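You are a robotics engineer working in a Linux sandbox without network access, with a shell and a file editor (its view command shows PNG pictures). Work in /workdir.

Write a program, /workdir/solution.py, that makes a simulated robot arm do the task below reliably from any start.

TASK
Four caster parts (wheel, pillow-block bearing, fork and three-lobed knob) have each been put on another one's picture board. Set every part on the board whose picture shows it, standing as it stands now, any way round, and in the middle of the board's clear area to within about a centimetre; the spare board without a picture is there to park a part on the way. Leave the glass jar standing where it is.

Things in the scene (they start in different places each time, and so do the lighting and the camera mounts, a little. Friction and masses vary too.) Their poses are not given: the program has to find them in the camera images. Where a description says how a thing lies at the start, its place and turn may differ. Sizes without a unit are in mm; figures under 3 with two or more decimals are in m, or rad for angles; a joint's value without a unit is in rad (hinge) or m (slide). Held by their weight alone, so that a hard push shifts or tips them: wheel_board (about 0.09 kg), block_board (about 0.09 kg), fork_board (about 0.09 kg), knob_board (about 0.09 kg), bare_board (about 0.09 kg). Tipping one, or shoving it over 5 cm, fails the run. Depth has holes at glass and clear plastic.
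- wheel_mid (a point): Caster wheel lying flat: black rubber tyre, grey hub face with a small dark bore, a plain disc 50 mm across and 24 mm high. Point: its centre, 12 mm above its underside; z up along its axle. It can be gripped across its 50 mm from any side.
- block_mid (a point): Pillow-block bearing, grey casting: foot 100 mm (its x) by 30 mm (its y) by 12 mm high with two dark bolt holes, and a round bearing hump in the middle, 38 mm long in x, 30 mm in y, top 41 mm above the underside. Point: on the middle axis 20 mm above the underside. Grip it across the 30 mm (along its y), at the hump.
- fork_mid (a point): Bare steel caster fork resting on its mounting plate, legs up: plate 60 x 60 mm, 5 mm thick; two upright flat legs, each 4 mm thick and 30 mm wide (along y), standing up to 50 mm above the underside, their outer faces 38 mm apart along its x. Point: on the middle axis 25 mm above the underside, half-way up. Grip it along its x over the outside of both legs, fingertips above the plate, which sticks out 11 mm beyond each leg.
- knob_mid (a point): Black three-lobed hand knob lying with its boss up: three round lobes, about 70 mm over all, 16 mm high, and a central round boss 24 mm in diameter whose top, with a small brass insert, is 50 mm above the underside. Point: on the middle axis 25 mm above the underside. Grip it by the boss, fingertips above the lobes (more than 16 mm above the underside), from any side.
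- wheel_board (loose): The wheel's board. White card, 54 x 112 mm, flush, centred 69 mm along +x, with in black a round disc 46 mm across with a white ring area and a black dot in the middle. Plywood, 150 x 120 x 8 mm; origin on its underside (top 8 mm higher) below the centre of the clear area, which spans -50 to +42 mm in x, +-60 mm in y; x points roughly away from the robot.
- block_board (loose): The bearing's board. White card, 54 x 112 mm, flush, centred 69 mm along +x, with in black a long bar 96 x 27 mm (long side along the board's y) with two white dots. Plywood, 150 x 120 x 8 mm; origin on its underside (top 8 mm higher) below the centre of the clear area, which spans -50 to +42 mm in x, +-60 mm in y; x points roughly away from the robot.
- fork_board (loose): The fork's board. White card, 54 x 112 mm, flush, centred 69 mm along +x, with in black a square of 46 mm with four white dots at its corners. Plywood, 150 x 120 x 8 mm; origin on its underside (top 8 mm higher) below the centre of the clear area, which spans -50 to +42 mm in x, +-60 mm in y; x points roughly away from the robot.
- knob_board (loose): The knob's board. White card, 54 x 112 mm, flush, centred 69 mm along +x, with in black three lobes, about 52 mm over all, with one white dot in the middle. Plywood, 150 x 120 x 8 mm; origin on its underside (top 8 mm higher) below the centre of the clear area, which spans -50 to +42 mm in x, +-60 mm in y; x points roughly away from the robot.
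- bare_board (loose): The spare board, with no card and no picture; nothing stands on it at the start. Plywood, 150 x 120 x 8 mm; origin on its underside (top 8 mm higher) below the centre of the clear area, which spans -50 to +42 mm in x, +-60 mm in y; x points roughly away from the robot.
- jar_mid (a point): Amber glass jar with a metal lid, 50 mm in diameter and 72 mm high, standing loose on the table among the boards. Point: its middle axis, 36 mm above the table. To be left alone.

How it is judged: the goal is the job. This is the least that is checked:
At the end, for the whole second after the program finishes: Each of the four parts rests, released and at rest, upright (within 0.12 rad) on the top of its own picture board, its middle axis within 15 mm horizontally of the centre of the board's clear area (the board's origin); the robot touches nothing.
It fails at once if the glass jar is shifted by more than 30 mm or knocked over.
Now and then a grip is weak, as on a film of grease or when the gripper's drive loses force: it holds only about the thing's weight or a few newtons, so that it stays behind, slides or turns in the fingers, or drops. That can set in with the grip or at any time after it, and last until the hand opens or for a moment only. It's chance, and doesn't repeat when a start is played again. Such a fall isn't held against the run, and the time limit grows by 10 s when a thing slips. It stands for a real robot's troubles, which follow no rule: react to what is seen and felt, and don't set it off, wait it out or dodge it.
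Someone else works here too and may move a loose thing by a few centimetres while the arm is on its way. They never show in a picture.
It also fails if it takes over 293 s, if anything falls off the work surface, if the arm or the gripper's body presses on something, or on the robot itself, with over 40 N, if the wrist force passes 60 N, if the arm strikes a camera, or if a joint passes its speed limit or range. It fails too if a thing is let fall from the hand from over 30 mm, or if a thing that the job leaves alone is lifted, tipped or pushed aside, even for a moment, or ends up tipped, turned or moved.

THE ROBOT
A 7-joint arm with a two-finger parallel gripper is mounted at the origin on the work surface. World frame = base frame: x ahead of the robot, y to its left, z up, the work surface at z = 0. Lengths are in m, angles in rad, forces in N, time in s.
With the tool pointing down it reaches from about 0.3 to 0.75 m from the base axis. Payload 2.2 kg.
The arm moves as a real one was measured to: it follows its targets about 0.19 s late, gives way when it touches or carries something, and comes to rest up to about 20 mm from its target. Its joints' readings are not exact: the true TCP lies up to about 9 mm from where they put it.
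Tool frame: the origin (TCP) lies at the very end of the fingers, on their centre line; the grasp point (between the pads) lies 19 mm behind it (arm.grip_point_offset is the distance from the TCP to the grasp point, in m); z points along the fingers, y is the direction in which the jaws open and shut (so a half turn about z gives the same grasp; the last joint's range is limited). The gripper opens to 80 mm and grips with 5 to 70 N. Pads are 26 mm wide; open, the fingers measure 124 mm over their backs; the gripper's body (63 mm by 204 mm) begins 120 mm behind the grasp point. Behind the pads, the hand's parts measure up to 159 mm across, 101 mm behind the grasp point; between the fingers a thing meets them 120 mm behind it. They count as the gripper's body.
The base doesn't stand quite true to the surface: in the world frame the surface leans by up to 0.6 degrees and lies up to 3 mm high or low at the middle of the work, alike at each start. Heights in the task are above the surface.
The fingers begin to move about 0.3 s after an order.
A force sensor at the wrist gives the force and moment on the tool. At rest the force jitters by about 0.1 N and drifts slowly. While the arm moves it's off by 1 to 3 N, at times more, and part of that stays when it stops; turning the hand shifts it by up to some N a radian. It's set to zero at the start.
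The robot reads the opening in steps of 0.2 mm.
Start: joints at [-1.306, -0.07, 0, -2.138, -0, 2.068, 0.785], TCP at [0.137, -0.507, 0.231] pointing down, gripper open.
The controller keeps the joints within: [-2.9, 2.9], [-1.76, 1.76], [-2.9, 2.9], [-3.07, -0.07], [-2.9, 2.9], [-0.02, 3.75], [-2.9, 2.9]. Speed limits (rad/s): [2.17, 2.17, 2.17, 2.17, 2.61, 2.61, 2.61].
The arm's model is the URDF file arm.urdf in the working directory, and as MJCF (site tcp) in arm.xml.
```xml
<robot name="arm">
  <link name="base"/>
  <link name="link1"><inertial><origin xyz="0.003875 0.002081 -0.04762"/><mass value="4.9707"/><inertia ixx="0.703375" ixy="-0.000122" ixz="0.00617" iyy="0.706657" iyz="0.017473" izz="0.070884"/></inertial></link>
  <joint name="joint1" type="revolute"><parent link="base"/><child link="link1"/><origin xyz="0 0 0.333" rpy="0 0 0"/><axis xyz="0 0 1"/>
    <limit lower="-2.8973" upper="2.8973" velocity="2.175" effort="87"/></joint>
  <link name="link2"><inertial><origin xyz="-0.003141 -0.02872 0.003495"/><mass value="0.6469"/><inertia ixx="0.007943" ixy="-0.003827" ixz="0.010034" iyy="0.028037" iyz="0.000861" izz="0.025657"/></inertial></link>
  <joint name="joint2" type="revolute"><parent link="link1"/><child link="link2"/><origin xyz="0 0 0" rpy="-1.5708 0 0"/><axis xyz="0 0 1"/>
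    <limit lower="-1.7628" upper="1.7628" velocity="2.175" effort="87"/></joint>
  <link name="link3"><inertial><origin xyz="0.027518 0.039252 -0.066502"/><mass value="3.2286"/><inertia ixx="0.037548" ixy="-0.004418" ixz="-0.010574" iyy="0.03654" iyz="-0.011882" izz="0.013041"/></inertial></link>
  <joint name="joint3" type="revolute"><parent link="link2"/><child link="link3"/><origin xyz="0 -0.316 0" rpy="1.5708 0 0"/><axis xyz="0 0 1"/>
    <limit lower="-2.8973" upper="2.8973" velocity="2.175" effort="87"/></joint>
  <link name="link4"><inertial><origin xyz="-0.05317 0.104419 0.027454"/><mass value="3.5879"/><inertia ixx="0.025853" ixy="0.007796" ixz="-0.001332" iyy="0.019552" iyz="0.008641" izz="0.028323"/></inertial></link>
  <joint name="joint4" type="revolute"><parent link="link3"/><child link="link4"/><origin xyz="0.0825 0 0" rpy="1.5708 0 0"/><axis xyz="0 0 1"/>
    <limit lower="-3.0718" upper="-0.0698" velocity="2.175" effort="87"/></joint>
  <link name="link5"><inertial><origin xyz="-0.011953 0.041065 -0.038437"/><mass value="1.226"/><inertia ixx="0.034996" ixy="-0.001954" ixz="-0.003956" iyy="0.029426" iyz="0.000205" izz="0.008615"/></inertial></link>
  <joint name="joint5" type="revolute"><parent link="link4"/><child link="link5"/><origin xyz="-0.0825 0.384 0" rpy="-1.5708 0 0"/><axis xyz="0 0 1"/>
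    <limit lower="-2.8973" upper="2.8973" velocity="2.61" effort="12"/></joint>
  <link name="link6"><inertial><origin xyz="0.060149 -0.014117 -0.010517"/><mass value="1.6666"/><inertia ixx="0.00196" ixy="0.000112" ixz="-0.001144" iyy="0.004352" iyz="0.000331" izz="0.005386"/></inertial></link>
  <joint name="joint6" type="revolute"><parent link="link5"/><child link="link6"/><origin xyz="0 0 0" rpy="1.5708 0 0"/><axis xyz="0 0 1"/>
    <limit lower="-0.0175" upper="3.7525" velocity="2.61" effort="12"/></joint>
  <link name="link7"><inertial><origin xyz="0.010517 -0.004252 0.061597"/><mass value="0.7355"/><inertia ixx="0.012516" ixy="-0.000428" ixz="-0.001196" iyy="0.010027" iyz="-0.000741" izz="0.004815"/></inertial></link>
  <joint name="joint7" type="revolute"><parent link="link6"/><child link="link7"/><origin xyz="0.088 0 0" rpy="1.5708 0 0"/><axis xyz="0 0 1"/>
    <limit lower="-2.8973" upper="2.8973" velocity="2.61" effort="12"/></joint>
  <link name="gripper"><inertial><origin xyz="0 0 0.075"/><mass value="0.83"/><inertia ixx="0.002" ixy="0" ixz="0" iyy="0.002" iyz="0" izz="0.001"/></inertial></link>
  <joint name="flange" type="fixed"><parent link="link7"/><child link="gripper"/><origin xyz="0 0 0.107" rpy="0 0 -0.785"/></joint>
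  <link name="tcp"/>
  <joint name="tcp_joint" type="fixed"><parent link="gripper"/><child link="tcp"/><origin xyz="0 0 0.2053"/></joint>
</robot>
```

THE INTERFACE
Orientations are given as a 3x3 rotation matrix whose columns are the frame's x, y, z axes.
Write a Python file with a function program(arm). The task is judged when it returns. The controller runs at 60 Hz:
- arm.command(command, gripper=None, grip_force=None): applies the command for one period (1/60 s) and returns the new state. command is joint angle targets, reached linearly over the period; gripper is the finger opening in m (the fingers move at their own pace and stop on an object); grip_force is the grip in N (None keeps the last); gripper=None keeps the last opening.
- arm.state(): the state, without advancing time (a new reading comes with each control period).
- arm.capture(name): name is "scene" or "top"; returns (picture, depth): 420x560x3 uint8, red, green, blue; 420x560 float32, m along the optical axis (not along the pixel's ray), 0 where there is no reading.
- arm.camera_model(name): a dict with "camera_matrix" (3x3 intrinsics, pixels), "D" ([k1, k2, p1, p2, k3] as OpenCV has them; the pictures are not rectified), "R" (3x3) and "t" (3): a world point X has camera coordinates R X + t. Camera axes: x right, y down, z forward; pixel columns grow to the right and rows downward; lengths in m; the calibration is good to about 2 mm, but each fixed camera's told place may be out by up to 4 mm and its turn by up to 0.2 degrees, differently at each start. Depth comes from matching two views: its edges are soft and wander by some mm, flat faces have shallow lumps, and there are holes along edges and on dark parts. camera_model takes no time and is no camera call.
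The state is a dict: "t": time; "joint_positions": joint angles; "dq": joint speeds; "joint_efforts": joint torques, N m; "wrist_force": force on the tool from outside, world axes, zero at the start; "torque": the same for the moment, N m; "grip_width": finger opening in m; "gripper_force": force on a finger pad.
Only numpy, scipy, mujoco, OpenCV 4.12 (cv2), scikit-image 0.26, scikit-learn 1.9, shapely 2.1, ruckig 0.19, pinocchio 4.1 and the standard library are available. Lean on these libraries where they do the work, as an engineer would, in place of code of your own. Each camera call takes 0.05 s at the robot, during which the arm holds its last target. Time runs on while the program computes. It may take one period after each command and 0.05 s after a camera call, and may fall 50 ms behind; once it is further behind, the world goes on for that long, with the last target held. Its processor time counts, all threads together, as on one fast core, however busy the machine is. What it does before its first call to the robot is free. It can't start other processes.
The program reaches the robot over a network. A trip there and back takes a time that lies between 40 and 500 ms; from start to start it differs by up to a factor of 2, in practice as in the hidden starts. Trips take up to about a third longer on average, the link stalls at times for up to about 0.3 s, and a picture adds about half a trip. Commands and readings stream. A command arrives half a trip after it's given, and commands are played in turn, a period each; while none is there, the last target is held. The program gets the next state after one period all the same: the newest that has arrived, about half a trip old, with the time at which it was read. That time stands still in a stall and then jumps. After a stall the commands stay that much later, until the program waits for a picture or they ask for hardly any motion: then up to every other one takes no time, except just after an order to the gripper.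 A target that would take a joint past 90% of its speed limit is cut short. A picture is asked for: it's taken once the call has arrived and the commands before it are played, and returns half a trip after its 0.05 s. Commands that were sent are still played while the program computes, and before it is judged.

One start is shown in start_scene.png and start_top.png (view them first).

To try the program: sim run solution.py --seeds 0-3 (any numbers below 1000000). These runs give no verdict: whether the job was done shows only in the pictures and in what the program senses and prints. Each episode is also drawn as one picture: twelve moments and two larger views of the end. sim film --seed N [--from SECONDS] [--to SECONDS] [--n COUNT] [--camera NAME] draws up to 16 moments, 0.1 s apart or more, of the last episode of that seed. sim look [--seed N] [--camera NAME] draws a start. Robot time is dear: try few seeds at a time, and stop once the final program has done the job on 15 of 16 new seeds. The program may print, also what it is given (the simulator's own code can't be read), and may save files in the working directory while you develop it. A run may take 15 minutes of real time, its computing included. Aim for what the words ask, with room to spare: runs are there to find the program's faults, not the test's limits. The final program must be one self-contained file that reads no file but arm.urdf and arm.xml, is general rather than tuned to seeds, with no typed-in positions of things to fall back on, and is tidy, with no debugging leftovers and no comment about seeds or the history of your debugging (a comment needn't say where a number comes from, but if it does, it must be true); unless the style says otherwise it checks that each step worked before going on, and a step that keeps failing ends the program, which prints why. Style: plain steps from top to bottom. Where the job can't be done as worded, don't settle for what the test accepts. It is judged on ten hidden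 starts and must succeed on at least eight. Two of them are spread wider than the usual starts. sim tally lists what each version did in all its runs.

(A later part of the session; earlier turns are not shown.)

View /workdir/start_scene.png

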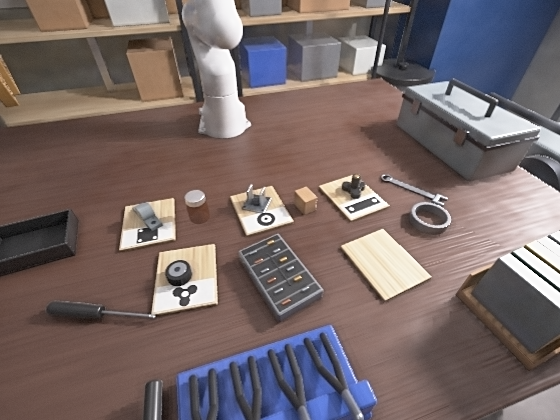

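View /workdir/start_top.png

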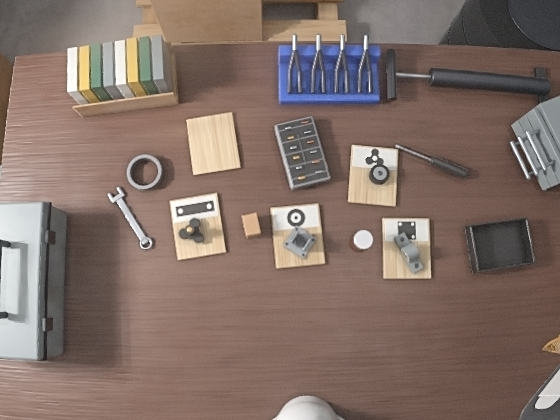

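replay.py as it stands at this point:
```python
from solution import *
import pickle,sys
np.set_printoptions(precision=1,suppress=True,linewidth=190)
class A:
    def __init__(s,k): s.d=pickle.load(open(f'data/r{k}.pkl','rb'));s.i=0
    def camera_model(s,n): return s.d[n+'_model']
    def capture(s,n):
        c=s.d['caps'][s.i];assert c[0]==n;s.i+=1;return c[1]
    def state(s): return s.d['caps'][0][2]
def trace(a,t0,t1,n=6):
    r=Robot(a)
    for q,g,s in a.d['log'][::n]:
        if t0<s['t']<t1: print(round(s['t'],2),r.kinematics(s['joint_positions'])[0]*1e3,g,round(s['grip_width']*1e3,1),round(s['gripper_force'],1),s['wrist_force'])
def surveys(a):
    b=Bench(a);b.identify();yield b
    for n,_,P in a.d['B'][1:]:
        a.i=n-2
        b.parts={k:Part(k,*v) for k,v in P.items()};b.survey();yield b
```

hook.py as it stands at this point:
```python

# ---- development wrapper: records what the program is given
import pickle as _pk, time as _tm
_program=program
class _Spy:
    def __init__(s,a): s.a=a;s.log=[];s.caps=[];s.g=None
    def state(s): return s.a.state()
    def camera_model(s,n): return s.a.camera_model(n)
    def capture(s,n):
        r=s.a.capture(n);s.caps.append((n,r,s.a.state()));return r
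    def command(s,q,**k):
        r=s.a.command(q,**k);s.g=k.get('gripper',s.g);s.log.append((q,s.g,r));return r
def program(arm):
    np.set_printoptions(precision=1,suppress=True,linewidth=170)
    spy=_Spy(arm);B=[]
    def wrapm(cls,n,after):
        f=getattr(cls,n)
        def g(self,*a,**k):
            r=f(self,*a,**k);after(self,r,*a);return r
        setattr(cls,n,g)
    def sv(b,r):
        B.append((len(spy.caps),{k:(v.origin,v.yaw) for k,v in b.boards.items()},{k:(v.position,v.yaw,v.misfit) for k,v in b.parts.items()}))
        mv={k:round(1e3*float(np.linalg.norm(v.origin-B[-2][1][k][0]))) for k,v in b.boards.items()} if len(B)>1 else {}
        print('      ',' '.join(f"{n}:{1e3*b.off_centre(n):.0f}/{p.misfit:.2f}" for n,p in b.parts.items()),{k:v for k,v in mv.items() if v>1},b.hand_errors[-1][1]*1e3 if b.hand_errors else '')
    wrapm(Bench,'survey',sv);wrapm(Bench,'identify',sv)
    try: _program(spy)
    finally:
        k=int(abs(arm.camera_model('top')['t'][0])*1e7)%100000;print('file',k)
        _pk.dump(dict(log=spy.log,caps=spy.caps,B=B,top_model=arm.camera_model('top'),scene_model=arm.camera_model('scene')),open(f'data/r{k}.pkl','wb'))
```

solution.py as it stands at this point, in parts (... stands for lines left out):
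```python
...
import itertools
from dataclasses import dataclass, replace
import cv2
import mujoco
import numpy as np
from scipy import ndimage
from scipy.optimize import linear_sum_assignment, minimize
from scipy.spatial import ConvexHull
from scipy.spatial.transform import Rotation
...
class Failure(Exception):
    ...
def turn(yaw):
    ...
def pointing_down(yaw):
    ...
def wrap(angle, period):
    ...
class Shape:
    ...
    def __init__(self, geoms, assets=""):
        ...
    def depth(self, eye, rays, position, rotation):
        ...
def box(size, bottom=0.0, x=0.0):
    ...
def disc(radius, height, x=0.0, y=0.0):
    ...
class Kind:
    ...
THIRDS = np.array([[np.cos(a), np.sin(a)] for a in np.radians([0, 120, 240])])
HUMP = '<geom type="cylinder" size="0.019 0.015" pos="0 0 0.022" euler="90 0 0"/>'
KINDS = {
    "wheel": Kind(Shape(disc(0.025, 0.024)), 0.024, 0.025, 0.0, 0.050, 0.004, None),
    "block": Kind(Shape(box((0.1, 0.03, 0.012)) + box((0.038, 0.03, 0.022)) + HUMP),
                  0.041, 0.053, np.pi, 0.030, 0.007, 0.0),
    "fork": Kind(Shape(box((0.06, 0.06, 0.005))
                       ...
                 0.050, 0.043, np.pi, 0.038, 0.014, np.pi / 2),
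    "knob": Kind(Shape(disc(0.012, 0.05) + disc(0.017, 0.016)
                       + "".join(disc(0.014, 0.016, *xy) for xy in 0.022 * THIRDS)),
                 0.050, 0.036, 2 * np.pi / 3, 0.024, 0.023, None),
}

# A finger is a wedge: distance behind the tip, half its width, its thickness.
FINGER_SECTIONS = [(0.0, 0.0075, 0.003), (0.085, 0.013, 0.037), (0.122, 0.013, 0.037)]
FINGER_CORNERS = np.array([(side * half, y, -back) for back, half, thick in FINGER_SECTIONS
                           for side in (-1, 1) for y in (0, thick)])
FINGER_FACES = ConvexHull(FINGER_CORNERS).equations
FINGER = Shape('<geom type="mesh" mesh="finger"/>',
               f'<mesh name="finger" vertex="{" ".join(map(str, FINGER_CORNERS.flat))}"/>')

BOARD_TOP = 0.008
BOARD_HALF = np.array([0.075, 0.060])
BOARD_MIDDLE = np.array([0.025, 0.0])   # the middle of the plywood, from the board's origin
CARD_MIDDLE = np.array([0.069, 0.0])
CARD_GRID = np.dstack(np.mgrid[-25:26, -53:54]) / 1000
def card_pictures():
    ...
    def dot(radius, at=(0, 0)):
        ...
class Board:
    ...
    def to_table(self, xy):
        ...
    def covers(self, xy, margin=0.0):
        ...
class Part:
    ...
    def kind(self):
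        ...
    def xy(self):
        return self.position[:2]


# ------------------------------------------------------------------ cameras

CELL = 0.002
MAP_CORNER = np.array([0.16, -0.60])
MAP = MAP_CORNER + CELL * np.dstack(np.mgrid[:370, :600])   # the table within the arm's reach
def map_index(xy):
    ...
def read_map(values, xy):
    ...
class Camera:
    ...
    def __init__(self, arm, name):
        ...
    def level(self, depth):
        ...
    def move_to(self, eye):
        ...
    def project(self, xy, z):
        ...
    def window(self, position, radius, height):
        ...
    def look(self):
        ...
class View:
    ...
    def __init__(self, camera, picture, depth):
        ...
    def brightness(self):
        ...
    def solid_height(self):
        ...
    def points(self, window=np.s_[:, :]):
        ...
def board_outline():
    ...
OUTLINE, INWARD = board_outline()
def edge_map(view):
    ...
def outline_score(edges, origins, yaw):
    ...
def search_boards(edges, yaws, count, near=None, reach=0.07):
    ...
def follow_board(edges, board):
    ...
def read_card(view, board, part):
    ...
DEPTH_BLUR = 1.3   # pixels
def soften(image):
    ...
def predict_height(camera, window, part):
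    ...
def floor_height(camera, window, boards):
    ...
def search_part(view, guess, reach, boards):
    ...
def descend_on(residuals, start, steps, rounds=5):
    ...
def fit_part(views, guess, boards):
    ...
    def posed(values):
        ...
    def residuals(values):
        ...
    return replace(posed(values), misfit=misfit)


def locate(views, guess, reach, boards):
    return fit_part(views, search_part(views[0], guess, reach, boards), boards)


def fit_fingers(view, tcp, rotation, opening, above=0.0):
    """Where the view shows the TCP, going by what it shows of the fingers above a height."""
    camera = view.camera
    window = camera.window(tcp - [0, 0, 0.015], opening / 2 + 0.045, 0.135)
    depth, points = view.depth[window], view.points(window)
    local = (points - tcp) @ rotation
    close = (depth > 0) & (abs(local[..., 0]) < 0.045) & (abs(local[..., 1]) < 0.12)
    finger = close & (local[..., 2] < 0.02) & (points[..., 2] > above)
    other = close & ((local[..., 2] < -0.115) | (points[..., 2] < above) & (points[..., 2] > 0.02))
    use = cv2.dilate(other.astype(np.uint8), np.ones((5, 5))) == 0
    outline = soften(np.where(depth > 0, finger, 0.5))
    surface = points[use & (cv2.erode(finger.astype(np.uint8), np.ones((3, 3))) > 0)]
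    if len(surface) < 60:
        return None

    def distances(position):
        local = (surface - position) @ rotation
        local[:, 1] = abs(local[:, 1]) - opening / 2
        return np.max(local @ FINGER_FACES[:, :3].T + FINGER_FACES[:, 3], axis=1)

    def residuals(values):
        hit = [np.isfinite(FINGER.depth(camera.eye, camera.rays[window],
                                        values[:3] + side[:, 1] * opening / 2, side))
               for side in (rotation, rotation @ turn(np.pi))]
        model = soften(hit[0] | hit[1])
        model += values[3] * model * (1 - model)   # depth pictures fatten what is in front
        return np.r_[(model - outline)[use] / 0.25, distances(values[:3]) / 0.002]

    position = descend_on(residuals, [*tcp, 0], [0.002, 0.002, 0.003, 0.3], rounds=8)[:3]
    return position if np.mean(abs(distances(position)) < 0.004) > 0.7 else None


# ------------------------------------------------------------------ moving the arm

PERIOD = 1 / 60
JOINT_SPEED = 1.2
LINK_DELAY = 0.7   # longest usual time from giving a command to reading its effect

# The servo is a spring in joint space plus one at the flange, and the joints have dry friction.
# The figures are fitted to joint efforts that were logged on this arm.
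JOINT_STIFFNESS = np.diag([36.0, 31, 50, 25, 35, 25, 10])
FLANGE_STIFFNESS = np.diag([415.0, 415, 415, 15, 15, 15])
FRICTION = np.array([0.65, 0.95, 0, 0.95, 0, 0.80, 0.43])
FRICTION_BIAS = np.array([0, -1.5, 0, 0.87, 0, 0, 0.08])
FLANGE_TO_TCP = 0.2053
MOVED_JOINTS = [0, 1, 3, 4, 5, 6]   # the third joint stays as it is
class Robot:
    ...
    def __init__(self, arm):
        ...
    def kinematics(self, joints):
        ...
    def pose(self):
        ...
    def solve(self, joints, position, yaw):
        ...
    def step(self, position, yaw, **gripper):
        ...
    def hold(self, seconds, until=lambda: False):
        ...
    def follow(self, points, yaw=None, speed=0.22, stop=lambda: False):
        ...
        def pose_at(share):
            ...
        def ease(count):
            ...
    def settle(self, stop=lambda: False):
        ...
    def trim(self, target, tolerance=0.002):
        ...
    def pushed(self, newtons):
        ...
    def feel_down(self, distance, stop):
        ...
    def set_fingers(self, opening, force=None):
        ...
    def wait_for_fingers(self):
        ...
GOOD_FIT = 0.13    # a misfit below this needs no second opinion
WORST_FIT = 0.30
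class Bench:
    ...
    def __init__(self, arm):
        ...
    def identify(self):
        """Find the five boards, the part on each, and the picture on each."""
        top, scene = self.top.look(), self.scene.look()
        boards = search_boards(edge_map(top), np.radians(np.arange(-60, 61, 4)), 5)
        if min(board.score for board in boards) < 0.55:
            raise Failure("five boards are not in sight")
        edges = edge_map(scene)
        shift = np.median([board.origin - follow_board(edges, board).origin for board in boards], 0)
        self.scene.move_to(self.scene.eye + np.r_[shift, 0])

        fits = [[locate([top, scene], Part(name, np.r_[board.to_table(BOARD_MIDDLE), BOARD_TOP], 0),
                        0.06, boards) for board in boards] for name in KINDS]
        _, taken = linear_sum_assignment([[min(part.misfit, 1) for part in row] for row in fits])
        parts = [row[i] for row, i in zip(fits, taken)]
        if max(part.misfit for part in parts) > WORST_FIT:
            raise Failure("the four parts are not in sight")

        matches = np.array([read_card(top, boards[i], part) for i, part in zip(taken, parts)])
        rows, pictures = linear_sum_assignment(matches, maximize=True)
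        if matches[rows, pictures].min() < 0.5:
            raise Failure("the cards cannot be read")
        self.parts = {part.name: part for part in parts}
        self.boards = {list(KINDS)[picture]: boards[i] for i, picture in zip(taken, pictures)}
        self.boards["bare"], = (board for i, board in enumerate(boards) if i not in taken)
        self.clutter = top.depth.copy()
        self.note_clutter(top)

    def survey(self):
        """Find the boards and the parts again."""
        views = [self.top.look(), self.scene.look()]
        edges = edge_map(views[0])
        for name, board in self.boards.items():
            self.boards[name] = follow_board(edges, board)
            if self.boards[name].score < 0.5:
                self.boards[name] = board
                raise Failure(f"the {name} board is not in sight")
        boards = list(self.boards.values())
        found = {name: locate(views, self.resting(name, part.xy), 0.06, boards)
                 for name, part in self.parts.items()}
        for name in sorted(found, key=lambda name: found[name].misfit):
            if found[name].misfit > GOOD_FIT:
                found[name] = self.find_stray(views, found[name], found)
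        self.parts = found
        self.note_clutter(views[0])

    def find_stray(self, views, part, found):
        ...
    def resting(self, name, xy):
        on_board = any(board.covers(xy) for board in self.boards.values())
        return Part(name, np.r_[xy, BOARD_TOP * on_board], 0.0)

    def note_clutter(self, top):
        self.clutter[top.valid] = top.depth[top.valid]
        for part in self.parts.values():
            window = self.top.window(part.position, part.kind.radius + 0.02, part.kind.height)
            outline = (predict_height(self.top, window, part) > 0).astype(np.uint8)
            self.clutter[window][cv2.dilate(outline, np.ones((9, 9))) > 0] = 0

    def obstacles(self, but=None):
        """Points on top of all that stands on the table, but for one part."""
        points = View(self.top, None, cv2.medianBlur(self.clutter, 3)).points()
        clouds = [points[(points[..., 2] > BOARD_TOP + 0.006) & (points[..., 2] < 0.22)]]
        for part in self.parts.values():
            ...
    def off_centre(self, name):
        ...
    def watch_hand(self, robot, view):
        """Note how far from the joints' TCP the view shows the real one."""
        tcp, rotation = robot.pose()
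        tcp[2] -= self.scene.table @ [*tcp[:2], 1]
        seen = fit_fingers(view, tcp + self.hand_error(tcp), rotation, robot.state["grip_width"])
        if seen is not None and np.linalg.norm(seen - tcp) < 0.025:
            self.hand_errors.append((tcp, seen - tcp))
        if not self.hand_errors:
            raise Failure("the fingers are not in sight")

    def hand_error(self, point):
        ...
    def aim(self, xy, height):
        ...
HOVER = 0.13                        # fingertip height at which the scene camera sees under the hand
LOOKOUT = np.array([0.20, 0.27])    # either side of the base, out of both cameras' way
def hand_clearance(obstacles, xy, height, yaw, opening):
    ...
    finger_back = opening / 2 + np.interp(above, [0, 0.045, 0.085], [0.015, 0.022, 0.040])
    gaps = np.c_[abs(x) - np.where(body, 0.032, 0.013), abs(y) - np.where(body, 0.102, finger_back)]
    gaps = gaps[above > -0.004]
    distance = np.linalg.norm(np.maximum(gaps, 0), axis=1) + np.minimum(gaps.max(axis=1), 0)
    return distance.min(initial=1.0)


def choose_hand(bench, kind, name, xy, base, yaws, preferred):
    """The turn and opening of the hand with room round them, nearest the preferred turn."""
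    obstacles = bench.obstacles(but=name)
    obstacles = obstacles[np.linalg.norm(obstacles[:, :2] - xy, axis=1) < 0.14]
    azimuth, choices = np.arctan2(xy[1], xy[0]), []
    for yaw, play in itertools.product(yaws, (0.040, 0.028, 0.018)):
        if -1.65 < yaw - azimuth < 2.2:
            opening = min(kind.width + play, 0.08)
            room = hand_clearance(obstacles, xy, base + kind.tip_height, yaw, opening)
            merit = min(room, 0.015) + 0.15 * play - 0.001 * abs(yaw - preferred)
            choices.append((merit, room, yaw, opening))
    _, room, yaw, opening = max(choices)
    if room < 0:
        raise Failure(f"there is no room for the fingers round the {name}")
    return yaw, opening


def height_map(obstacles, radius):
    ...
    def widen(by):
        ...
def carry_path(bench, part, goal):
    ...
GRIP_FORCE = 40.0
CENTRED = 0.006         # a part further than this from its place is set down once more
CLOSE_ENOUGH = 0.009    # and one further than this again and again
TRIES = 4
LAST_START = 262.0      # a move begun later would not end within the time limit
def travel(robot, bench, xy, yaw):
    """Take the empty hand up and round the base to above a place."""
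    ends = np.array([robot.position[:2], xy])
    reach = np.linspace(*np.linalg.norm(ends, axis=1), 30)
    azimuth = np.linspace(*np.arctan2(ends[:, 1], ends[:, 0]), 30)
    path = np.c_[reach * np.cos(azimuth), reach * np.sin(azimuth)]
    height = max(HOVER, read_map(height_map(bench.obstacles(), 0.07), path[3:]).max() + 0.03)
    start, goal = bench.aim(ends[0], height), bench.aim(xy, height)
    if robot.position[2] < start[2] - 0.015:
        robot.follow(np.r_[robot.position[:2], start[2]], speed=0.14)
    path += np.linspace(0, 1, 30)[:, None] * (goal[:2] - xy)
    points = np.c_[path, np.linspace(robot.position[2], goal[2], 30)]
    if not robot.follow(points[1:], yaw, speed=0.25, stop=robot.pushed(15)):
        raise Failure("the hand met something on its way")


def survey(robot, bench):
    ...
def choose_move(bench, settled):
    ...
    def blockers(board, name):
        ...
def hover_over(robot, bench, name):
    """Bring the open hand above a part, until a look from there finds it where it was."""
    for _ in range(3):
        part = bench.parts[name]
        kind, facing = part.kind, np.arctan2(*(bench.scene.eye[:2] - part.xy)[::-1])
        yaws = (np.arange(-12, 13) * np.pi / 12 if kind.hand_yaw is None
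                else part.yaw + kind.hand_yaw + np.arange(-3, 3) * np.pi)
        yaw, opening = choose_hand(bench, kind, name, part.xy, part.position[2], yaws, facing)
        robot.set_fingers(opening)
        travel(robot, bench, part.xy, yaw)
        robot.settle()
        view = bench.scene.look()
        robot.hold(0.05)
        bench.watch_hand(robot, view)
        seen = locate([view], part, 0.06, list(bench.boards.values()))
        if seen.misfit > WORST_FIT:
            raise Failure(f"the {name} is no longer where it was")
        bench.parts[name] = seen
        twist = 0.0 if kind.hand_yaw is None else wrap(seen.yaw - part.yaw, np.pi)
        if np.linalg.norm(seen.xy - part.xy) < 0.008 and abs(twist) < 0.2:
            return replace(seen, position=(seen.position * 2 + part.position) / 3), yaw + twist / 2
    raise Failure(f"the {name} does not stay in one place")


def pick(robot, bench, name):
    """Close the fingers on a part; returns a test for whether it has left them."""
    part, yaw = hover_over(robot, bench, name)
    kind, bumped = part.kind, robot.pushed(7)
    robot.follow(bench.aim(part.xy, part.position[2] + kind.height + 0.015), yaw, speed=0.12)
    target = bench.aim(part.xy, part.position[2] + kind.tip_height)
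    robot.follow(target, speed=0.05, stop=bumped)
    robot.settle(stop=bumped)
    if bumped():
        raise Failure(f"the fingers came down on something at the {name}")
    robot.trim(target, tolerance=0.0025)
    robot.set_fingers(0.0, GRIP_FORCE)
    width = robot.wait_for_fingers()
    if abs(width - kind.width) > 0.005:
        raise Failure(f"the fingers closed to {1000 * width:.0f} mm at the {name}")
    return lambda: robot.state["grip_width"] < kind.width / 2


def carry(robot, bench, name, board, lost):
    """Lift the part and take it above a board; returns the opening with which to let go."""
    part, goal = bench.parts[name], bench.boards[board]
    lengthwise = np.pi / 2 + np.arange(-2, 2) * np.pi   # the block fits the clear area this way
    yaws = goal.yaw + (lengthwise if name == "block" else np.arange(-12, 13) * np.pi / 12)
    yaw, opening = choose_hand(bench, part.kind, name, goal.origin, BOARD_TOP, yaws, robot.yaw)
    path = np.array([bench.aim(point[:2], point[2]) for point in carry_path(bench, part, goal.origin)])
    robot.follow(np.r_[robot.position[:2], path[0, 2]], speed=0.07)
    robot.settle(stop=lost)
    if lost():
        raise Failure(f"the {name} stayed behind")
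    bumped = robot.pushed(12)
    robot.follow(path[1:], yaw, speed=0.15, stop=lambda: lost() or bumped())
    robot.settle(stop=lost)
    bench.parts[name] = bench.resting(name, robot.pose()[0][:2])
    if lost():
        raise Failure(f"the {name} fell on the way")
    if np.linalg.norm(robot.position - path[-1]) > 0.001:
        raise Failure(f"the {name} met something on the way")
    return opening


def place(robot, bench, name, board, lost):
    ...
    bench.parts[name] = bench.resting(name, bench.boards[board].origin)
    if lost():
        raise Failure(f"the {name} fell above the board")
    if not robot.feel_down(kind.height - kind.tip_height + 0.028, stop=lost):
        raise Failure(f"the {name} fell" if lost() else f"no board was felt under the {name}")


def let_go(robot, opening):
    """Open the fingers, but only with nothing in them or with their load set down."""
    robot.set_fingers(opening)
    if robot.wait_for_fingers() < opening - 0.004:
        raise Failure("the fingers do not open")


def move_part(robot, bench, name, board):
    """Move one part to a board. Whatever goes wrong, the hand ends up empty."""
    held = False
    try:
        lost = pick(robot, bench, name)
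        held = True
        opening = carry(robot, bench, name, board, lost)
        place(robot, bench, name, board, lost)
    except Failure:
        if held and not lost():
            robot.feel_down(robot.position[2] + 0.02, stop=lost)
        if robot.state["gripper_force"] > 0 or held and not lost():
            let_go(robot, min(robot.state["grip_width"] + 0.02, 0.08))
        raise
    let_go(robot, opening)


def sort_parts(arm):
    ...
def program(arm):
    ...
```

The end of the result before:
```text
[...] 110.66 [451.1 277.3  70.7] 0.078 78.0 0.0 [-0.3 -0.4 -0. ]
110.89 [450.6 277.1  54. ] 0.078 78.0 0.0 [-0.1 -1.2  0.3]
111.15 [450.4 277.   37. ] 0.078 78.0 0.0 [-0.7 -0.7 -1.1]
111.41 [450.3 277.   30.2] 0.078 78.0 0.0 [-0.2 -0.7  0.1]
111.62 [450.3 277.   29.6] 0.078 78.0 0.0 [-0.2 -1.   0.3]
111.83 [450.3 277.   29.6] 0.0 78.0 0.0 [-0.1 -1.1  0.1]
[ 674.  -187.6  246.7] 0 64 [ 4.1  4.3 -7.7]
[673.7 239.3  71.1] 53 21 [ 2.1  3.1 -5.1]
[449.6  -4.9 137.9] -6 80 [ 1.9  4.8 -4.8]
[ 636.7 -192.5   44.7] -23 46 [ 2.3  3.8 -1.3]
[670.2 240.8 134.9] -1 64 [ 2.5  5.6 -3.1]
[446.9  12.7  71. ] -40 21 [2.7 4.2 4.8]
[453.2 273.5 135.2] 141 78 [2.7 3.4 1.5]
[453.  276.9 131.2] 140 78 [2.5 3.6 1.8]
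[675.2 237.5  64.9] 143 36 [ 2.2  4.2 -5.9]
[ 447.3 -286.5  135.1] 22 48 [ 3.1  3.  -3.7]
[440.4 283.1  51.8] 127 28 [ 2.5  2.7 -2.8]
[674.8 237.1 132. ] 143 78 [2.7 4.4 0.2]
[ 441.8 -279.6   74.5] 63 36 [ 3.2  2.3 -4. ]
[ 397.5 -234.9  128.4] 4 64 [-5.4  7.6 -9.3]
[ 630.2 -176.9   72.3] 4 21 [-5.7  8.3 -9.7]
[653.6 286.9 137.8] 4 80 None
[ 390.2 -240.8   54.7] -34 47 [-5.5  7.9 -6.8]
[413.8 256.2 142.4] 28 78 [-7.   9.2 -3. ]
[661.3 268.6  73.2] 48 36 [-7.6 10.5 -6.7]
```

```bash
cd /workdir; ls data/h*; cat > t3.py <<'E'
from replay import *
import solution as so,glob,inspect
sets=[]
for f in sorted(glob.glob('data/h*.pkl')):
    rec,d0,m=pickle.load(open(f,'rb'))
    class X:
        def camera_model(s,n):return m
    S=Camera(X(),'scene');S.level(d0)
    sets.append([(View(S,None,d),P,R,w) for d,P,R,w in rec])
for k in(39114,37694):
  a=A(k);b=Bench(a);b.identify();r=Robot(a);L=[]
  for n,c,s in a.d['caps']:
    p,R,_=r.kinematics(s['joint_positions'])
    if n=='scene' and p[0]>.3 and p[2]>.12:
        p[2]-=b.scene.table@[*p[:2],1];L.append((View(b.scene,*c),p,R,s['grip_width']))
  sets.append(L)
src=inspect.getsource(so.fit_fingers).replace("return position if np.mean(abs(distances(position)) < 0.004) > 0.7 else None","return position,V[3],np.mean(abs(distances(position)) < 0.004),np.mean(np.log1p(residuals(V)**2))").replace("position = descend_on(residuals, [*tcp, 0], [0.002, 0.002, 0.003, 0.3], rounds=8)[:3]","V=descend_on(residuals, [*tcp, 0], [0.002, 0.002, 0.003, 0.3], rounds=12);position=V[:3]")
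def run(sec,rep=(),show=False):
    s=src
    for a,b in rep: assert a in s; s=s.replace(a,b)
    C=np.array([(side*h,y,-bk) for bk,h,t in sec for side in(-1,1) for y in(0,t)])
    so.FINGER_FACES=ConvexHull(C).equations;so.FINGER=Shape('<geom type="mesh" mesh="f"/>',f'<mesh name="f" vertex="{" ".join(map(str,C.flat))}"/>')
    exec(s,so.__dict__);out=[];c=[]
    for L in sets:
        r=[so.fit_fingers(*x) for x in L];e=np.array([y[0]-x[1] for x,y in zip(L,r)])*1e3;out.append(e);c+=[y[3] for y in r]
        if show: print(e[:,2],np.array([y[1] for y in r]),np.array([y[2] for y in r])*100)
    print(sec,[b for a,b in rep],'sd',np.concatenate([e-e.mean(0) for e in out]).std(0).round(2).tolist(),'z',np.array([e[:,2].mean() for e in out]),'cost',round(np.mean(c),4))
base=[(0,.0075,.003),(.085,.013,.037),(.122,.013,.037)]
run(base,show=True)
for g in('0','0.5','1.0'): run(base,[("values[3] * model",g+" * model")])
for sec in([(0,.009,.003),(.085,.013,.037),(.122,.013,.037)],[(0,.0075,.003),(.085,.011,.037),(.122,.011,.037)],[(0,.009,.003),(.085,.0115,.037),(.122,.013,.037)],[(0,.0075,.006),(.085,.013,.037),(.122,.013,.037)],[(0,.0075,.003),(.08,.013,.037),(.122,.013,.037)],[(0,.0075,.003),(.085,.013,.039),(.122,.013,.039)],[(0,.0075,.003),(.085,.013,.035),(.122,.013,.035)],[(0,.0075,.003),(.045,.0105,.025),(.085,.013,.037),(.122,.013,.037)]):
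    run(sec)
E
python t3.py
```

```text
data/h120508.pkl
data/h94184.pkl
data/h98840.pkl
[ -8.7  -6.7  -8.4 -12.7 -11. ] [0.7 0.5 1.  0.7 0.7] [91.3 90.1 98.4 97.4 97.7]
[-6.1 -6.7 -9.8 -9.8 -9.3] [0.7 0.5 0.7 0.5 0.6] [91.2 94.2 96.9 95.2 94.8]
[-0.9 -3.5 -2.8  1.1 -1.7] [0.8 0.1 0.5 0.8 0.6] [96.9 83.5 92.6 97.9 99.7]
[-9.2 -4.8 -3.1  1.5  1.8 -3.7  0.2] [0.6 0.5 0.5 0.7 0.8 0.4 0.9] [99.  93.  98.3 83.5 82.6 96.1 95.6]
[-9.7  3.7 -6.2] [ 0.5 -0.   0.5] [97.1 66.7 92.2]
[(0, 0.0075, 0.003), (0.085, 0.013, 0.037), (0.122, 0.013, 0.037)] [] sd [2.62, 2.59, 3.09] z [-9.5 -8.3 -1.6 -2.5 -4.1] cost 0.1359
[(0, 0.0075, 0.003), (0.085, 0.013, 0.037), (0.122, 0.013, 0.037)] ['0 * model'] sd [2.63, 2.59, 3.17] z [-11.2 -10.8  -3.8  -5.   -5.4] cost 0.1417
[(0, 0.0075, 0.003), (0.085, 0.013, 0.037), (0.122, 0.013, 0.037)] ['0.5 * model'] sd [2.61, 2.56, 3.12] z [-9.9 -8.7 -1.8 -2.9 -3.7] cost 0.1366
[(0, 0.0075, 0.003), (0.085, 0.013, 0.037), (0.122, 0.013, 0.037)] ['1.0 * model'] sd [2.59, 2.52, 3.18] z [-9.  -7.1 -0.5 -1.  -2.1] cost 0.1403
[(0, 0.009, 0.003), (0.085, 0.013, 0.037), (0.122, 0.013, 0.037)] [] sd [2.67, 2.62, 3.11] z [-9.  -7.8 -0.9 -1.5 -3.7] cost 0.1334
[(0, 0.0075, 0.003), (0.085, 0.011, 0.037), (0.122, 0.011, 0.037)] [] sd [2.18, 2.34, 2.9] z [-8.4 -7.3  0.  -0.9 -3.5] cost 0.1381
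[(0, 0.009, 0.003), (0.085, 0.0115, 0.037), (0.122, 0.013, 0.037)] [] sd [2.42, 2.46, 3.05] z [-8.9 -7.5  0.1 -1.3 -3.8] cost 0.134
[(0, 0.0075, 0.006), (0.085, 0.013, 0.037), (0.122, 0.013, 0.037)] [] sd [2.56, 2.55, 3.03] z [-8.  -6.   0.9  0.2 -2. ] cost 0.1351
[(0, 0.0075, 0.003), (0.08, 0.013, 0.037), (0.122, 0.013, 0.037)] [] sd [2.63, 2.61, 2.91] z [-8.4 -6.9  0.4 -0.8 -3. ] cost 0.134
[(0, 0.0075, 0.003), (0.085, 0.013, 0.039), (0.122, 0.013, 0.039)] [] sd [2.56, 2.63, 2.83] z [-9.1 -7.6 -1.  -1.4 -4.1] cost 0.1352
[(0, 0.0075, 0.003), (0.085, 0.013, 0.035), (0.122, 0.013, 0.035)] [] sd [2.71, 2.55, 3.55] z [-9.9 -9.8 -2.4 -3.4 -4.7] cost 0.1452
[(0, 0.0075, 0.003), (0.045, 0.0105, 0.025), (0.085, 0.013, 0.037), (0.122, 0.013, 0.037)] [] sd [2.46, 2.48, 3.05] z [-7.1 -5.3  1.9  0.9 -0.7] cost 0.1325
```

```bash
cd /workdir; cat > t4.py <<'E'
from replay import *
a=A(39114);b=Bench(a);b.identify();o=b.obstacles();k=(o[:,2]>.09)&(o[:,0]<.4)&(abs(o[:,1])<.5)&(o[:,0]>.1);print((o[k]*1e3)[::5])
E
python t4.py | head -20
python - <<'E'
s=open('head.py').read()
a=s.index('def fit_fingers')
s=s[:a]+'''def fit_fingers(view, tcp, rotation, opening, slack):
    """Where the view shows the TCP, going by the fingers' outline and depth; None if it does not."""
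    camera = view.camera
    window = camera.window(tcp - [0, 0, 0.015], opening / 2 + 0.045, 0.135)
    known, points = view.depth[window] > 0, view.points(window)

    def distances(points, position):
        local = (points - position) @ rotation
        local[..., 1] = abs(local[..., 1]) - opening / 2
        return np.max(local @ FINGER_FACES[:, :3].T + FINGER_FACES[:, 3], axis=-1)

    finger = known & (distances(points, tcp) < slack)
    palm = known & (points[..., 2] > tcp[2] + 0.115)
    use = cv2.dilate(palm.astype(np.uint8), np.ones((5, 5))) == 0
    outline = soften(np.where(known, finger, 0.5))
    surface = points[use & (cv2.erode(finger.astype(np.uint8), np.ones((3, 3))) > 0)]
    if len(surface) < 60:
        return None

    def residuals(position):
        hit = [np.isfinite(FINGER.depth(camera.eye, camera.rays[window],
                                        position + side[:, 1] * opening / 2, side))
               for side in (rotation, rotation @ turn(np.pi))]
        model = soften(hit[0] | hit[1])
        model += 0.4 * model * (1 - model)   # depth pictures fatten what is in front
        return np.r_[(model - outline)[use] / 0.25, distances(surface, position) / 0.002]

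    position = descend_on(residuals, tcp, [0.002, 0.002, 0.003])
    return position if np.median(abs(distances(surface, position))) < 0.004 else None

'''
s=s.replace("[(0.0, 0.0075, 0.003), (0.085, 0.013, 0.037), (0.122, 0.013, 0.037)]","[(0.0, 0.0085, 0.003), (0.082, 0.012, 0.038), (0.122, 0.013, 0.038)]")
open('head.py','w').write(s)
s=open('tail.py').read()
def rep(a,b):
    global s
    assert a in s,a
    s=s.replace(a,b)
rep('''        seen = fit_fingers(view, tcp + self.hand_error(tcp), rotation, robot.state["grip_width"])
''','''        seen = tcp + self.hand_error(tcp)
        for slack in (0.012,) if self.hand_errors else (0.025, 0.012):
            if seen is not None:
                seen = fit_fingers(view, seen, rotation, robot.state["grip_width"], slack)
''')
open('tail.py','w').write(s)
E
cat head.py motion.py tail.py > solution.py
cat > t3b.py <<'E'
exec(open('t3.py').read().split("src=inspect")[0])
for L in sets:
  for init in([0,0,0],[.006,-.006,.005]):
    e=[]
    for v,p,R,w in L:
        x=fit_fingers(v,p+init,R,w,.025);x=fit_fingers(v,x,R,w,.012) if x is not None else x;e.append((x-p)*1e3 if x is not None else np.full(3,np.nan))
    print(*e)
E
python t3b.py
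```

```text
[]
[-0.5  1.9 -7.8] [-2.5  4.  -5.3] [ 0.   3.2 -8.1] [ -0.9   3.8 -12.3] [ -0.7   3.7 -11. ]
[-0.5  1.8 -7. ] [16.5 -8.6 11.7] [-0.1  3.1 -8.5] [ -0.9   3.7 -12. ] [ -0.6   3.5 -10. ]
[-0.9  2.9 -5.7] [-3.3  4.2 -4.2] [ 0.8  4.  -7.7] [-1.3  3.5 -7.7] [-0.1  4.  -6.9]
[-0.8  2.8 -5.2] [17.1 -8.1 14.8] [ 0.8  3.7 -7.2] [-1.1  3.3 -6.8] [ 0.   4.  -6.4]
[-2.5  0.6 -0.2] [-3.6  1.7  1.6] [-2.8  2.2 -0.4] [-2.2  1.7  1.3] [-2.9  2.5 -0.3]
[-2.6  0.3  0.4] [ 16.  -10.8  20.7] [-2.   1.7  3.7] [-1.7  0.9  3.8] [-2.6  1.8  3.2]
[ 4.7  4.5 -4.6] [ 2.4  4.5 -2.2] [ 2.8  5.  -0.4] [3.  3.3 4.4] [3.  3.5 4. ] [ 3.8  3.1 -0.3] [2.9 4.1 1.5]
[ 4.9  4.  -2.7] [ 2.6  4.7 -1.8] [2.9 5.  0.1] [3.2 3.1 4.9] [3.2 3.2 4.6] [4.2 2.7 2. ] [3.1 3.8 2.8]
[-5.   7.8 -7.6] [ 8.1 -6.2 10.2] [-7.8 10.1 -4.8]
[-4.7  7.1 -5.3] [ 8.3 -6.4 11. ] [13.9 -2.6  6. ]
```

```bash
cd /workdir; sed -i 's/(o\[:,2\]>.09).*;print/(o[:,2]>.17)\&(o[:,1]<.4)\&(o[:,0]<.9);print/; s/\[::5\]/[::2]/' t4.py; python t4.py | head -20
python - <<'E'
s=open('head.py').read()
def rep(a,b):
    global s
    assert a in s,a
    s=s.replace(a,b)
rep('''    def distances(points, position):
        local = (points - position) @ rotation
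        local[..., 1] = abs(local[..., 1]) - opening / 2
        return np.max(local @ FINGER_FACES[:, :3].T + FINGER_FACES[:, 3], axis=-1)

    finger = known & (distances(points, tcp) < slack)
''','''    def face_distances(points, position, side):
        local = (points - position) @ rotation
        x, y, z = np.broadcast_arrays(local[..., 0], side * local[..., 1] - opening / 2, local[..., 2])
        return np.stack([x, y, z], axis=-1) @ FINGER_FACES[:, :3].T + FINGER_FACES[:, 3]

    sides = np.sign((points - tcp) @ rotation[:, 1])
    finger = known & (face_distances(points, tcp, sides).max(axis=-1) < slack)
''')
rep('''    surface = points[use & (cv2.erode(finger.astype(np.uint8), np.ones((3, 3))) > 0)]
    if len(surface) < 60:
        return None
''','''    inside = use & (cv2.erode(finger.astype(np.uint8), np.ones((3, 3))) > 0)
    if inside.sum() < 60:
        return None
    facing = face_distances(camera.eye, tcp, sides[inside]) > 0

    def gaps(position):
        distances = face_distances(points[inside], position, sides[inside])
        return np.where(facing, distances, -1).max(axis=1)
''')
rep("distances(surface, position) / 0.002","gaps(position) / 0.002")
rep("abs(distances(surface, position))","abs(gaps(position))")
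rep("[0.002, 0.002, 0.003])","[0.002, 0.002, 0.003], rounds=8)")
open('head.py','w').write(s)
E
cat head.py motion.py tail.py > solution.py; python t3b.py
```

```text
[[ 195.4 -510.7  217.3]
 [ 190.6 -522.8  192.1]
 [ 191.2 -507.6  214.1]]
[-0.7  1.8 -8.2] [-2.6  4.2 -5.5] [-0.   3.2 -8.2] [ -0.9   3.8 -12.1] [ -0.7   3.7 -11.4]
[-0.6  1.7 -7.7] [-2.6  3.9 -5.6] [-0.1  3.2 -8.4] [ -0.9   3.8 -12.2] [ -0.7   3.6 -11. ]
[-1.   2.9 -5.9] [-3.3  4.2 -4.4] [ 0.7  4.  -8. ] [-1.4  3.6 -8.2] [-0.3  4.1 -7.9]
[-0.8  2.8 -5.7] [-3.2  4.2 -4.4] [ 0.8  4.  -7.5] [-1.3  3.6 -7.9] [-0.2  3.9 -6.6]
[-2.5  0.5 -0.4] [-3.8  1.8  1.2] [-3.   2.3 -0.9] [-2.4  1.7  1.1] [-2.9  2.6 -0.8]
[-2.6  0.5 -0. ] [-3.8  1.7  1.6] [-2.9  2.2 -0.4] [-2.2  1.3  2.2] [-2.9  2.5 -0.5]
[ 4.6  4.5 -5.1] [ 2.5  4.8 -2.6] [ 2.9  5.2 -1.1] [2.6 3.4 3.3] [2.8 3.5 3.5] [ 3.7  3.1 -0.7] [2.8 4.2 1.2]
[ 4.6  4.5 -4.8] [ 2.5  4.7 -2.2] [ 2.9  5.  -0.6] [2.8 3.2 3.5] [2.8 3.4 3.5] [ 3.7  3.  -0.3] [2.8 4.  1.5]
[-5.1  8.1 -8.7] [-7.1 11.6 -9.4] [-8.  10.6 -6.7]
[-5.1  7.9 -7.7] [-7.1 11.6 -9. ] [-8.  10.4 -6.6]
```

```bash
cd /workdir; cat > ed.py <<'E'
class Ed:
    def __init__(s,f): s.f=f;s.s=open(f).read()
    def __call__(s,a,b):
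        assert s.s.count(a)==1,(s.s.count(a),a)
        s.s=s.s.replace(a,b);open(s.f,'w').write(s.s)
E
python - <<'E'
from ed import Ed
r=Ed('tail.py')
r('''        self.clutter = top.depth.copy()
        self.note_clutter(top)
''','''        robot = cv2.dilate((top.solid_height() > 0.22).astype(np.uint8), np.ones((11, 11))) > 0
        self.clutter = np.where(robot | self.parts_mask(), 0, top.depth).astype(np.float32)
''')
r('''        self.note_clutter(views[0])
''','''        fresh = views[0].valid & ~self.parts_mask()
        self.clutter[fresh] = views[0].depth[fresh]
''')
r('''        on_board = any(board.covers(xy) for board in self.boards.values())
        return Part(name, np.r_[xy, BOARD_TOP * on_board], 0.0)

    def note_clutter(self, top):
        self.clutter[top.valid] = top.depth[top.valid]
        for part in self.parts.values():
            window = self.top.window(part.position, part.kind.radius + 0.02, part.kind.height)
            outline = (predict_height(self.top, window, part) > 0).astype(np.uint8)
            self.clutter[window][cv2.dilate(outline, np.ones((9, 9))) > 0] = 0

    def obstacles(self, but=None):
        """Points on top of all that stands on the table, but for one part."""
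        points = View(self.top, None, cv2.medianBlur(self.clutter, 3)).points()
        clouds = [points[(points[..., 2] > BOARD_TOP + 0.006) & (points[..., 2] < 0.22)]]
''','''        """The part as it would stand at a place: on a board, on clutter or on the table."""
        if any(board.covers(xy) for board in self.boards.values()):
            return Part(name, np.r_[xy, BOARD_TOP], 0.0)
        points = self.clutter_points()
        under = points[np.linalg.norm(points[:, :2] - xy, axis=1) < 0.015, 2]
        return Part(name, np.r_[xy, np.median(under) if len(under) > 60 else 0.0], 0.0)

    def parts_mask(self):
        """The top camera's pixels on and next to the parts."""
        mask = np.zeros(self.top.rays.shape[:2], np.uint8)
        for part in self.parts.values():
            window = self.top.window(part.position, part.kind.radius + 0.01, part.kind.height)
            mask[window] |= predict_height(self.top, window, part) > 0
        return cv2.dilate(mask, np.ones((9, 9))) > 0

    def clutter_points(self):
        """Points on whatever is higher than a board, beyond the lumps in the depth picture."""
        view = View(self.top, None, cv2.medianBlur(self.clutter, 3))
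        points = view.points(view.solid_height() > BOARD_TOP + 0.003)
        lumps = np.any([board.covers(points[:, :2], 0.006) for board in self.boards.values()], axis=0)
        return points[~lumps | (points[:, 2] > BOARD_TOP + 0.018)]

    def obstacles(self, but=None):
        """Points on top of all that stands on the table, but for one part."""
        clouds = [self.clutter_points()]
''')
r('''def choose_hand(bench, kind, name, xy, base, yaws, preferred):
    """The turn and opening of the hand with room round them, nearest the preferred turn."""
    obstacles = bench.obstacles(but=name)
''','''def choose_hand(bench, part, yaws, preferred):
    """The turn and opening of the hand with room round them, nearest the preferred turn."""
    name, kind, xy = part.name, part.kind, part.xy
    obstacles = bench.obstacles(but=name)
''')
r("base + kind.tip_height, yaw, opening)","part.grip_height, yaw, opening)")
r("choose_hand(bench, kind, name, part.xy, part.position[2], yaws, facing)","choose_hand(bench, part, yaws, facing)")
r("choose_hand(bench, part.kind, name, goal.origin, BOARD_TOP, yaws, robot.yaw)","choose_hand(bench, bench.resting(name, goal.origin), yaws, robot.yaw)")
r("bench.aim(part.xy, part.position[2] + kind.tip_height)","bench.aim(part.xy, part.grip_height)")
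r("abs(width - kind.width) > 0.005","not -0.007 < width - kind.width < 0.003")
r('''lambda: robot.state["grip_width"] < kind.width / 2''','''lambda: robot.state["grip_width"] < width / 2 and robot.state["gripper_force"] < 0.5''')
r("    if room < 0:","    if room < -0.002:")
r("speed=0.25, stop","speed=0.32, stop")
r("speed=0.14)","speed=0.16)")
r("speed=0.15, stop","speed=0.18, stop")
r('''    held = False
    try:
        lost = pick(robot, bench, name)
        held = True
        opening = carry(robot, bench, name, board, lost)
        place(robot, bench, name, board, lost)
    except Failure:
        if held and not lost():
            robot.feel_down(robot.position[2] + 0.02, stop=lost)
        if robot.state["gripper_force"] > 0 or held and not lost():
            let_go(robot, min(robot.state["grip_width"] + 0.02, 0.08))
        raise
''','''    lost = pick(robot, bench, name)
    try:
        opening = carry(robot, bench, name, board, lost)
        place(robot, bench, name, board, lost)
    except Failure:
        if not lost() and robot.feel_down(robot.position[2] + 0.02, stop=lost):
            let_go(robot, KINDS[name].width + 0.018)
        raise
''')
r('''        raise Failure(f"the fingers closed to''','''        let_go(robot, opening)
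        raise Failure(f"the fingers closed to''')
r('''    robot.set_fingers(0.0, GRIP_FORCE)''','''    opening = min(robot.state["grip_width"], 0.08)
    robot.set_fingers(0.0, GRIP_FORCE)''')
r=Ed('head.py')
r('''        return self.position[:2]
''','''        return self.position[:2]

    @property
    def grip_height(self):
        """Of the fingertips; high enough to clear a board that lies next to the part."""
        return max(self.position[2], BOARD_TOP) + self.kind.tip_height
''')
r=Ed('motion.py')
r("JOINT_SPEED = 1.2","JOINT_SPEED = 1.35")
r=Ed('hook.py')
r("    wrapm(Bench,'survey',sv)","""    Bs=[];wrapm(Bench,'identify',lambda b,r:Bs.append(b))
    def fd(rb,r,*a):
        p=rb.pose()[0];print('       contact',r,'tip above board',round(1e3*(p[2]-Bs[0].aim(p[:2],BOARD_TOP)[2]),1),'w',round(rb.state['grip_width']*1e3,1),'f',round(rb.state['gripper_force']))
    wrapm(Robot,'feel_down',fd)
    wrapm(Bench,'survey',sv)""")
E
cat > mk.sh <<'E'
cat head.py motion.py tail.py > solution.py; cat solution.py hook.py > dev.py
E
sh mk.sh; time sim run dev.py --seeds 1-4
```

```text
seed 1: ran (156.04 s, 6.8 s of it while the program computed)
  peaks (forces smoothed over 0.04 s; joint_speed as a share of its limit): {'wrist_N': 6.48, 'joint_speed': 0.64}
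  printed:
           wheel:588/0.07 block:328/0.05 fork:245/0.14 knob:275/0.06 {} 
      3.0 s: knob to the bare board
           contact True tip above board 23.7 w 20.9 f 40
           wheel:588/0.06 block:328/0.05 fork:245/0.13 knob:180/0.05 {} [-4.9  8.  -8.3]
     25.1 s: wheel to the wheel board
           contact True tip above board 4.5 w 46.8 f 40
           wheel:1/0.06 block:329/0.04 fork:245/0.14 knob:180/0.03 {} [ -7.3  11.  -11. ]
     51.6 s: fork to the fork board
           contact True tip above board 12.8 w 36.1 f 40
           wheel:2/0.06 block:328/0.05 fork:2/0.08 knob:180/0.04 {} [-7.4 10.2 -6.8]
     76.2 s: block to the block board
           contact True tip above board 4.4 w 28.4 f 40
           wheel:3/0.06 block:8/0.05 fork:2/0.10 knob:180/0.05 {} [-4.2 10.  -6.9]
    102.2 s: block to the block board
           contact True tip above board 6.4 w 28.2 f 40
           wheel:4/0.07 block:7/0.06 fork:1/0.10 knob:180/0.05 {} [-6.   8.3 -4.4]
    126.5 s: knob to the knob board
           contact True tip above board 20.7 w 20.2 f 29
           wheel:2/0.05 block:6/0.05 fork:2/0.10 knob:3/0.05 {} [ -4.8   9.9 -11.4]
    Done; off centre by 2.4 mm (wheel), 6.3 mm (block), 1.5 mm (fork), 2.6 mm (knob)
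    file 37694
seed 2: ran (194.53 s, 7.51 s of it while the program computed)
  peaks (forces smoothed over 0.04 s; joint_speed as a share of its limit): {'wrist_N': 10.69, 'joint_speed': 0.6}
  printed:
           wheel:195/0.08 block:357/0.05 fork:462/0.06 knob:198/0.06 {} 
      3.5 s: knob to the bare board
           contact True tip above board 24.5 w 20.9 f 40
           wheel:196/0.09 block:357/0.04 fork:462/0.08 knob:555/0.07 {} [ 2.5  3.5 -5.5]
     27.6 s: wheel to the wheel board
           contact True tip above board 3.3 w 46.8 f 40
           wheel:5/0.08 block:357/0.04 fork:462/0.07 knob:555/0.05 {} [ 1.3  3.5 -5.2]
     54.6 s: fork to the fork board
           contact True tip above board 10.5 w 36.3 f 40
           wheel:5/0.11 block:357/0.04 fork:5/0.11 knob:554/0.04 {} [ 4.5  3.3 -5.6]
     83.8 s: block to the block board
           contact True tip above board 6.5 w 28.4 f 40
           wheel:4/0.07 block:2/0.04 fork:5/0.14 knob:556/0.06 {} [ 2.4  3.  -5.1]
    112.7 s: knob to the knob board
           contact True tip above board 21.4 w 20.9 f 40
           wheel:3/0.09 block:3/0.04 fork:6/0.12 knob:2/0.05 {} [ 4.3  3.4 -7.3]
    141.8 s: fork to the fork board
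           contact True tip above board 12.9 w 36.3 f 40
           wheel:6/0.10 block:2/0.04 fork:4/0.12 knob:3/0.05 {} [ 2.5  1.9 -2.5]
    166.9 s: wheel to the wheel board
           contact True tip above board -1.9 w 47.4 f 18
           wheel:1/0.08 block:2/0.04 fork:5/0.14 knob:2/0.04 {} [ 2.5  4.2 -4.8]
    Done; off centre by 0.9 mm (wheel), 2.0 mm (block), 4.6 mm (fork), 2.1 mm (knob)
    file 37349
seed 3: ran (188.47 s, 7.78 s of it while the program computed)
  peaks (forces smoothed over 0.04 s; joint_speed as a share of its limit): {'wrist_N': 9.44, 'joint_speed': 0.57}
  printed:
           wheel:197/0.05 block:223/0.04 fork:192/0.14 knob:195/0.06 {} 
      3.3 s: fork to the bare board
           contact True tip above board 13.3 w 36.4 f 40
           wheel:197/0.06 block:223/0.04 fork:238/0.16 knob:195/0.06 {} [-2.6 -0.2 -3.9]
     30.4 s: wheel to the wheel board
           contact True tip above board 2.6 w 46.8 f 40
           wheel:4/0.06 block:223/0.03 fork:237/0.14 knob:197/0.08 {} [-2.7  0.9 -6. ]
     55.2 s: fork to the fork board
     68.8 s: the fork stayed behind
           wheel:4/0.05 block:223/0.04 fork:238/0.12 knob:194/0.05 {} [-1.   1.9 -3.8]
     71.4 s: fork to the fork board
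           contact True tip above board 14.0 w 36.0 f 40
           wheel:5/0.05 block:222/0.05 fork:3/0.17 knob:195/0.05 {} [-1.   2.4 -5.4]
     99.9 s: knob to the bare board
           contact True tip above board 23.1 w 19.1 f 40
           wheel:3/0.08 block:223/0.04 fork:4/0.15 knob:182/0.04 {} [ 0.1  1.3 -6.4]
    126.6 s: block to the block board
           contact True tip above board 3.7 w 27.9 f 40
           wheel:4/0.04 block:3/0.06 fork:5/0.19 knob:183/0.05 {} [ 0.2  3.5 -5.1]
    157.1 s: knob to the knob board
           contact True tip above board 22.8 w 19.1 f 40
           wheel:4/0.07 block:3/0.06 fork:3/0.12 knob:3/0.03 {} [-1.1  2.7 -7.3]
    Done; off centre by 4.2 mm (wheel), 2.6 mm (block), 3.0 mm (fork), 2.6 mm (knob)
    file 73690
seed 4: ran (179.94 s, 7.58 s of it while the program computed)
  peaks (forces smoothed over 0.04 s; joint_speed as a share of its limit): {'wrist_N': 8.13, 'joint_speed': 0.64}
  printed:
           wheel:357/0.05 block:167/0.06 fork:375/0.11 knob:223/0.04 {} 
      2.9 s: fork to the bare board
           contact True tip above board 15.1 w 36.1 f 40
           wheel:357/0.09 block:165/0.04 fork:241/0.09 knob:223/0.06 {} [-1.4  1.6 -0.5]
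     28.7 s: wheel to the wheel board
           contact True tip above board -0.4 w 47.3 f 20
           wheel:5/0.09 block:166/0.04 fork:241/0.10 knob:222/0.04 {} [-4.4  1.6  0.5]
     52.3 s: fork to the fork board
     65.8 s: the fork stayed behind
           wheel:4/0.06 block:166/0.06 fork:239/0.09 knob:222/0.04 {} [-4.6  2.4 -2. ]
     68.4 s: fork to the fork board
           contact True tip above board 14.5 w 36.3 f 40
           wheel:4/0.07 block:167/0.06 fork:4/0.16 knob:223/0.03 {} [-4.9  2.3 -2. ]
     93.9 s: knob to the bare board
           contact True tip above board 25.2 w 19.2 f 40
           wheel:5/0.10 block:165/0.09 fork:3/0.16 knob:560/0.06 {} [-1.5  2.3 -6.6]
    120.7 s: block to the block board
           contact True tip above board 5.8 w 27.9 f 40
           wheel:3/0.08 block:3/0.06 fork:3/0.15 knob:560/0.06 {} [-2.   0.6 -1.4]
    147.6 s: knob to the knob board
           contact True tip above board 19.9 w 19.4 f 40
           wheel:4/0.12 block:2/0.06 fork:6/0.13 knob:2/0.07 {} [-5.1  2.6 -1.4]
    Done; off centre by 3.9 mm (wheel), 1.7 mm (block), 5.9 mm (fork), 2.3 mm (knob)
    file 34005
seed 1 drawn, picture: /workdir/pics/film_18_1.png
seed 2 drawn, picture: /workdir/pics/film_18_2.png
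seed 3 drawn, picture: /workdir/pics/film_18_3.png
seed 4 drawn, picture: /workdir/pics/film_18_4.png
4 run

real	2m17.344s
user	0m0.023s
sys	0m0.004s
```

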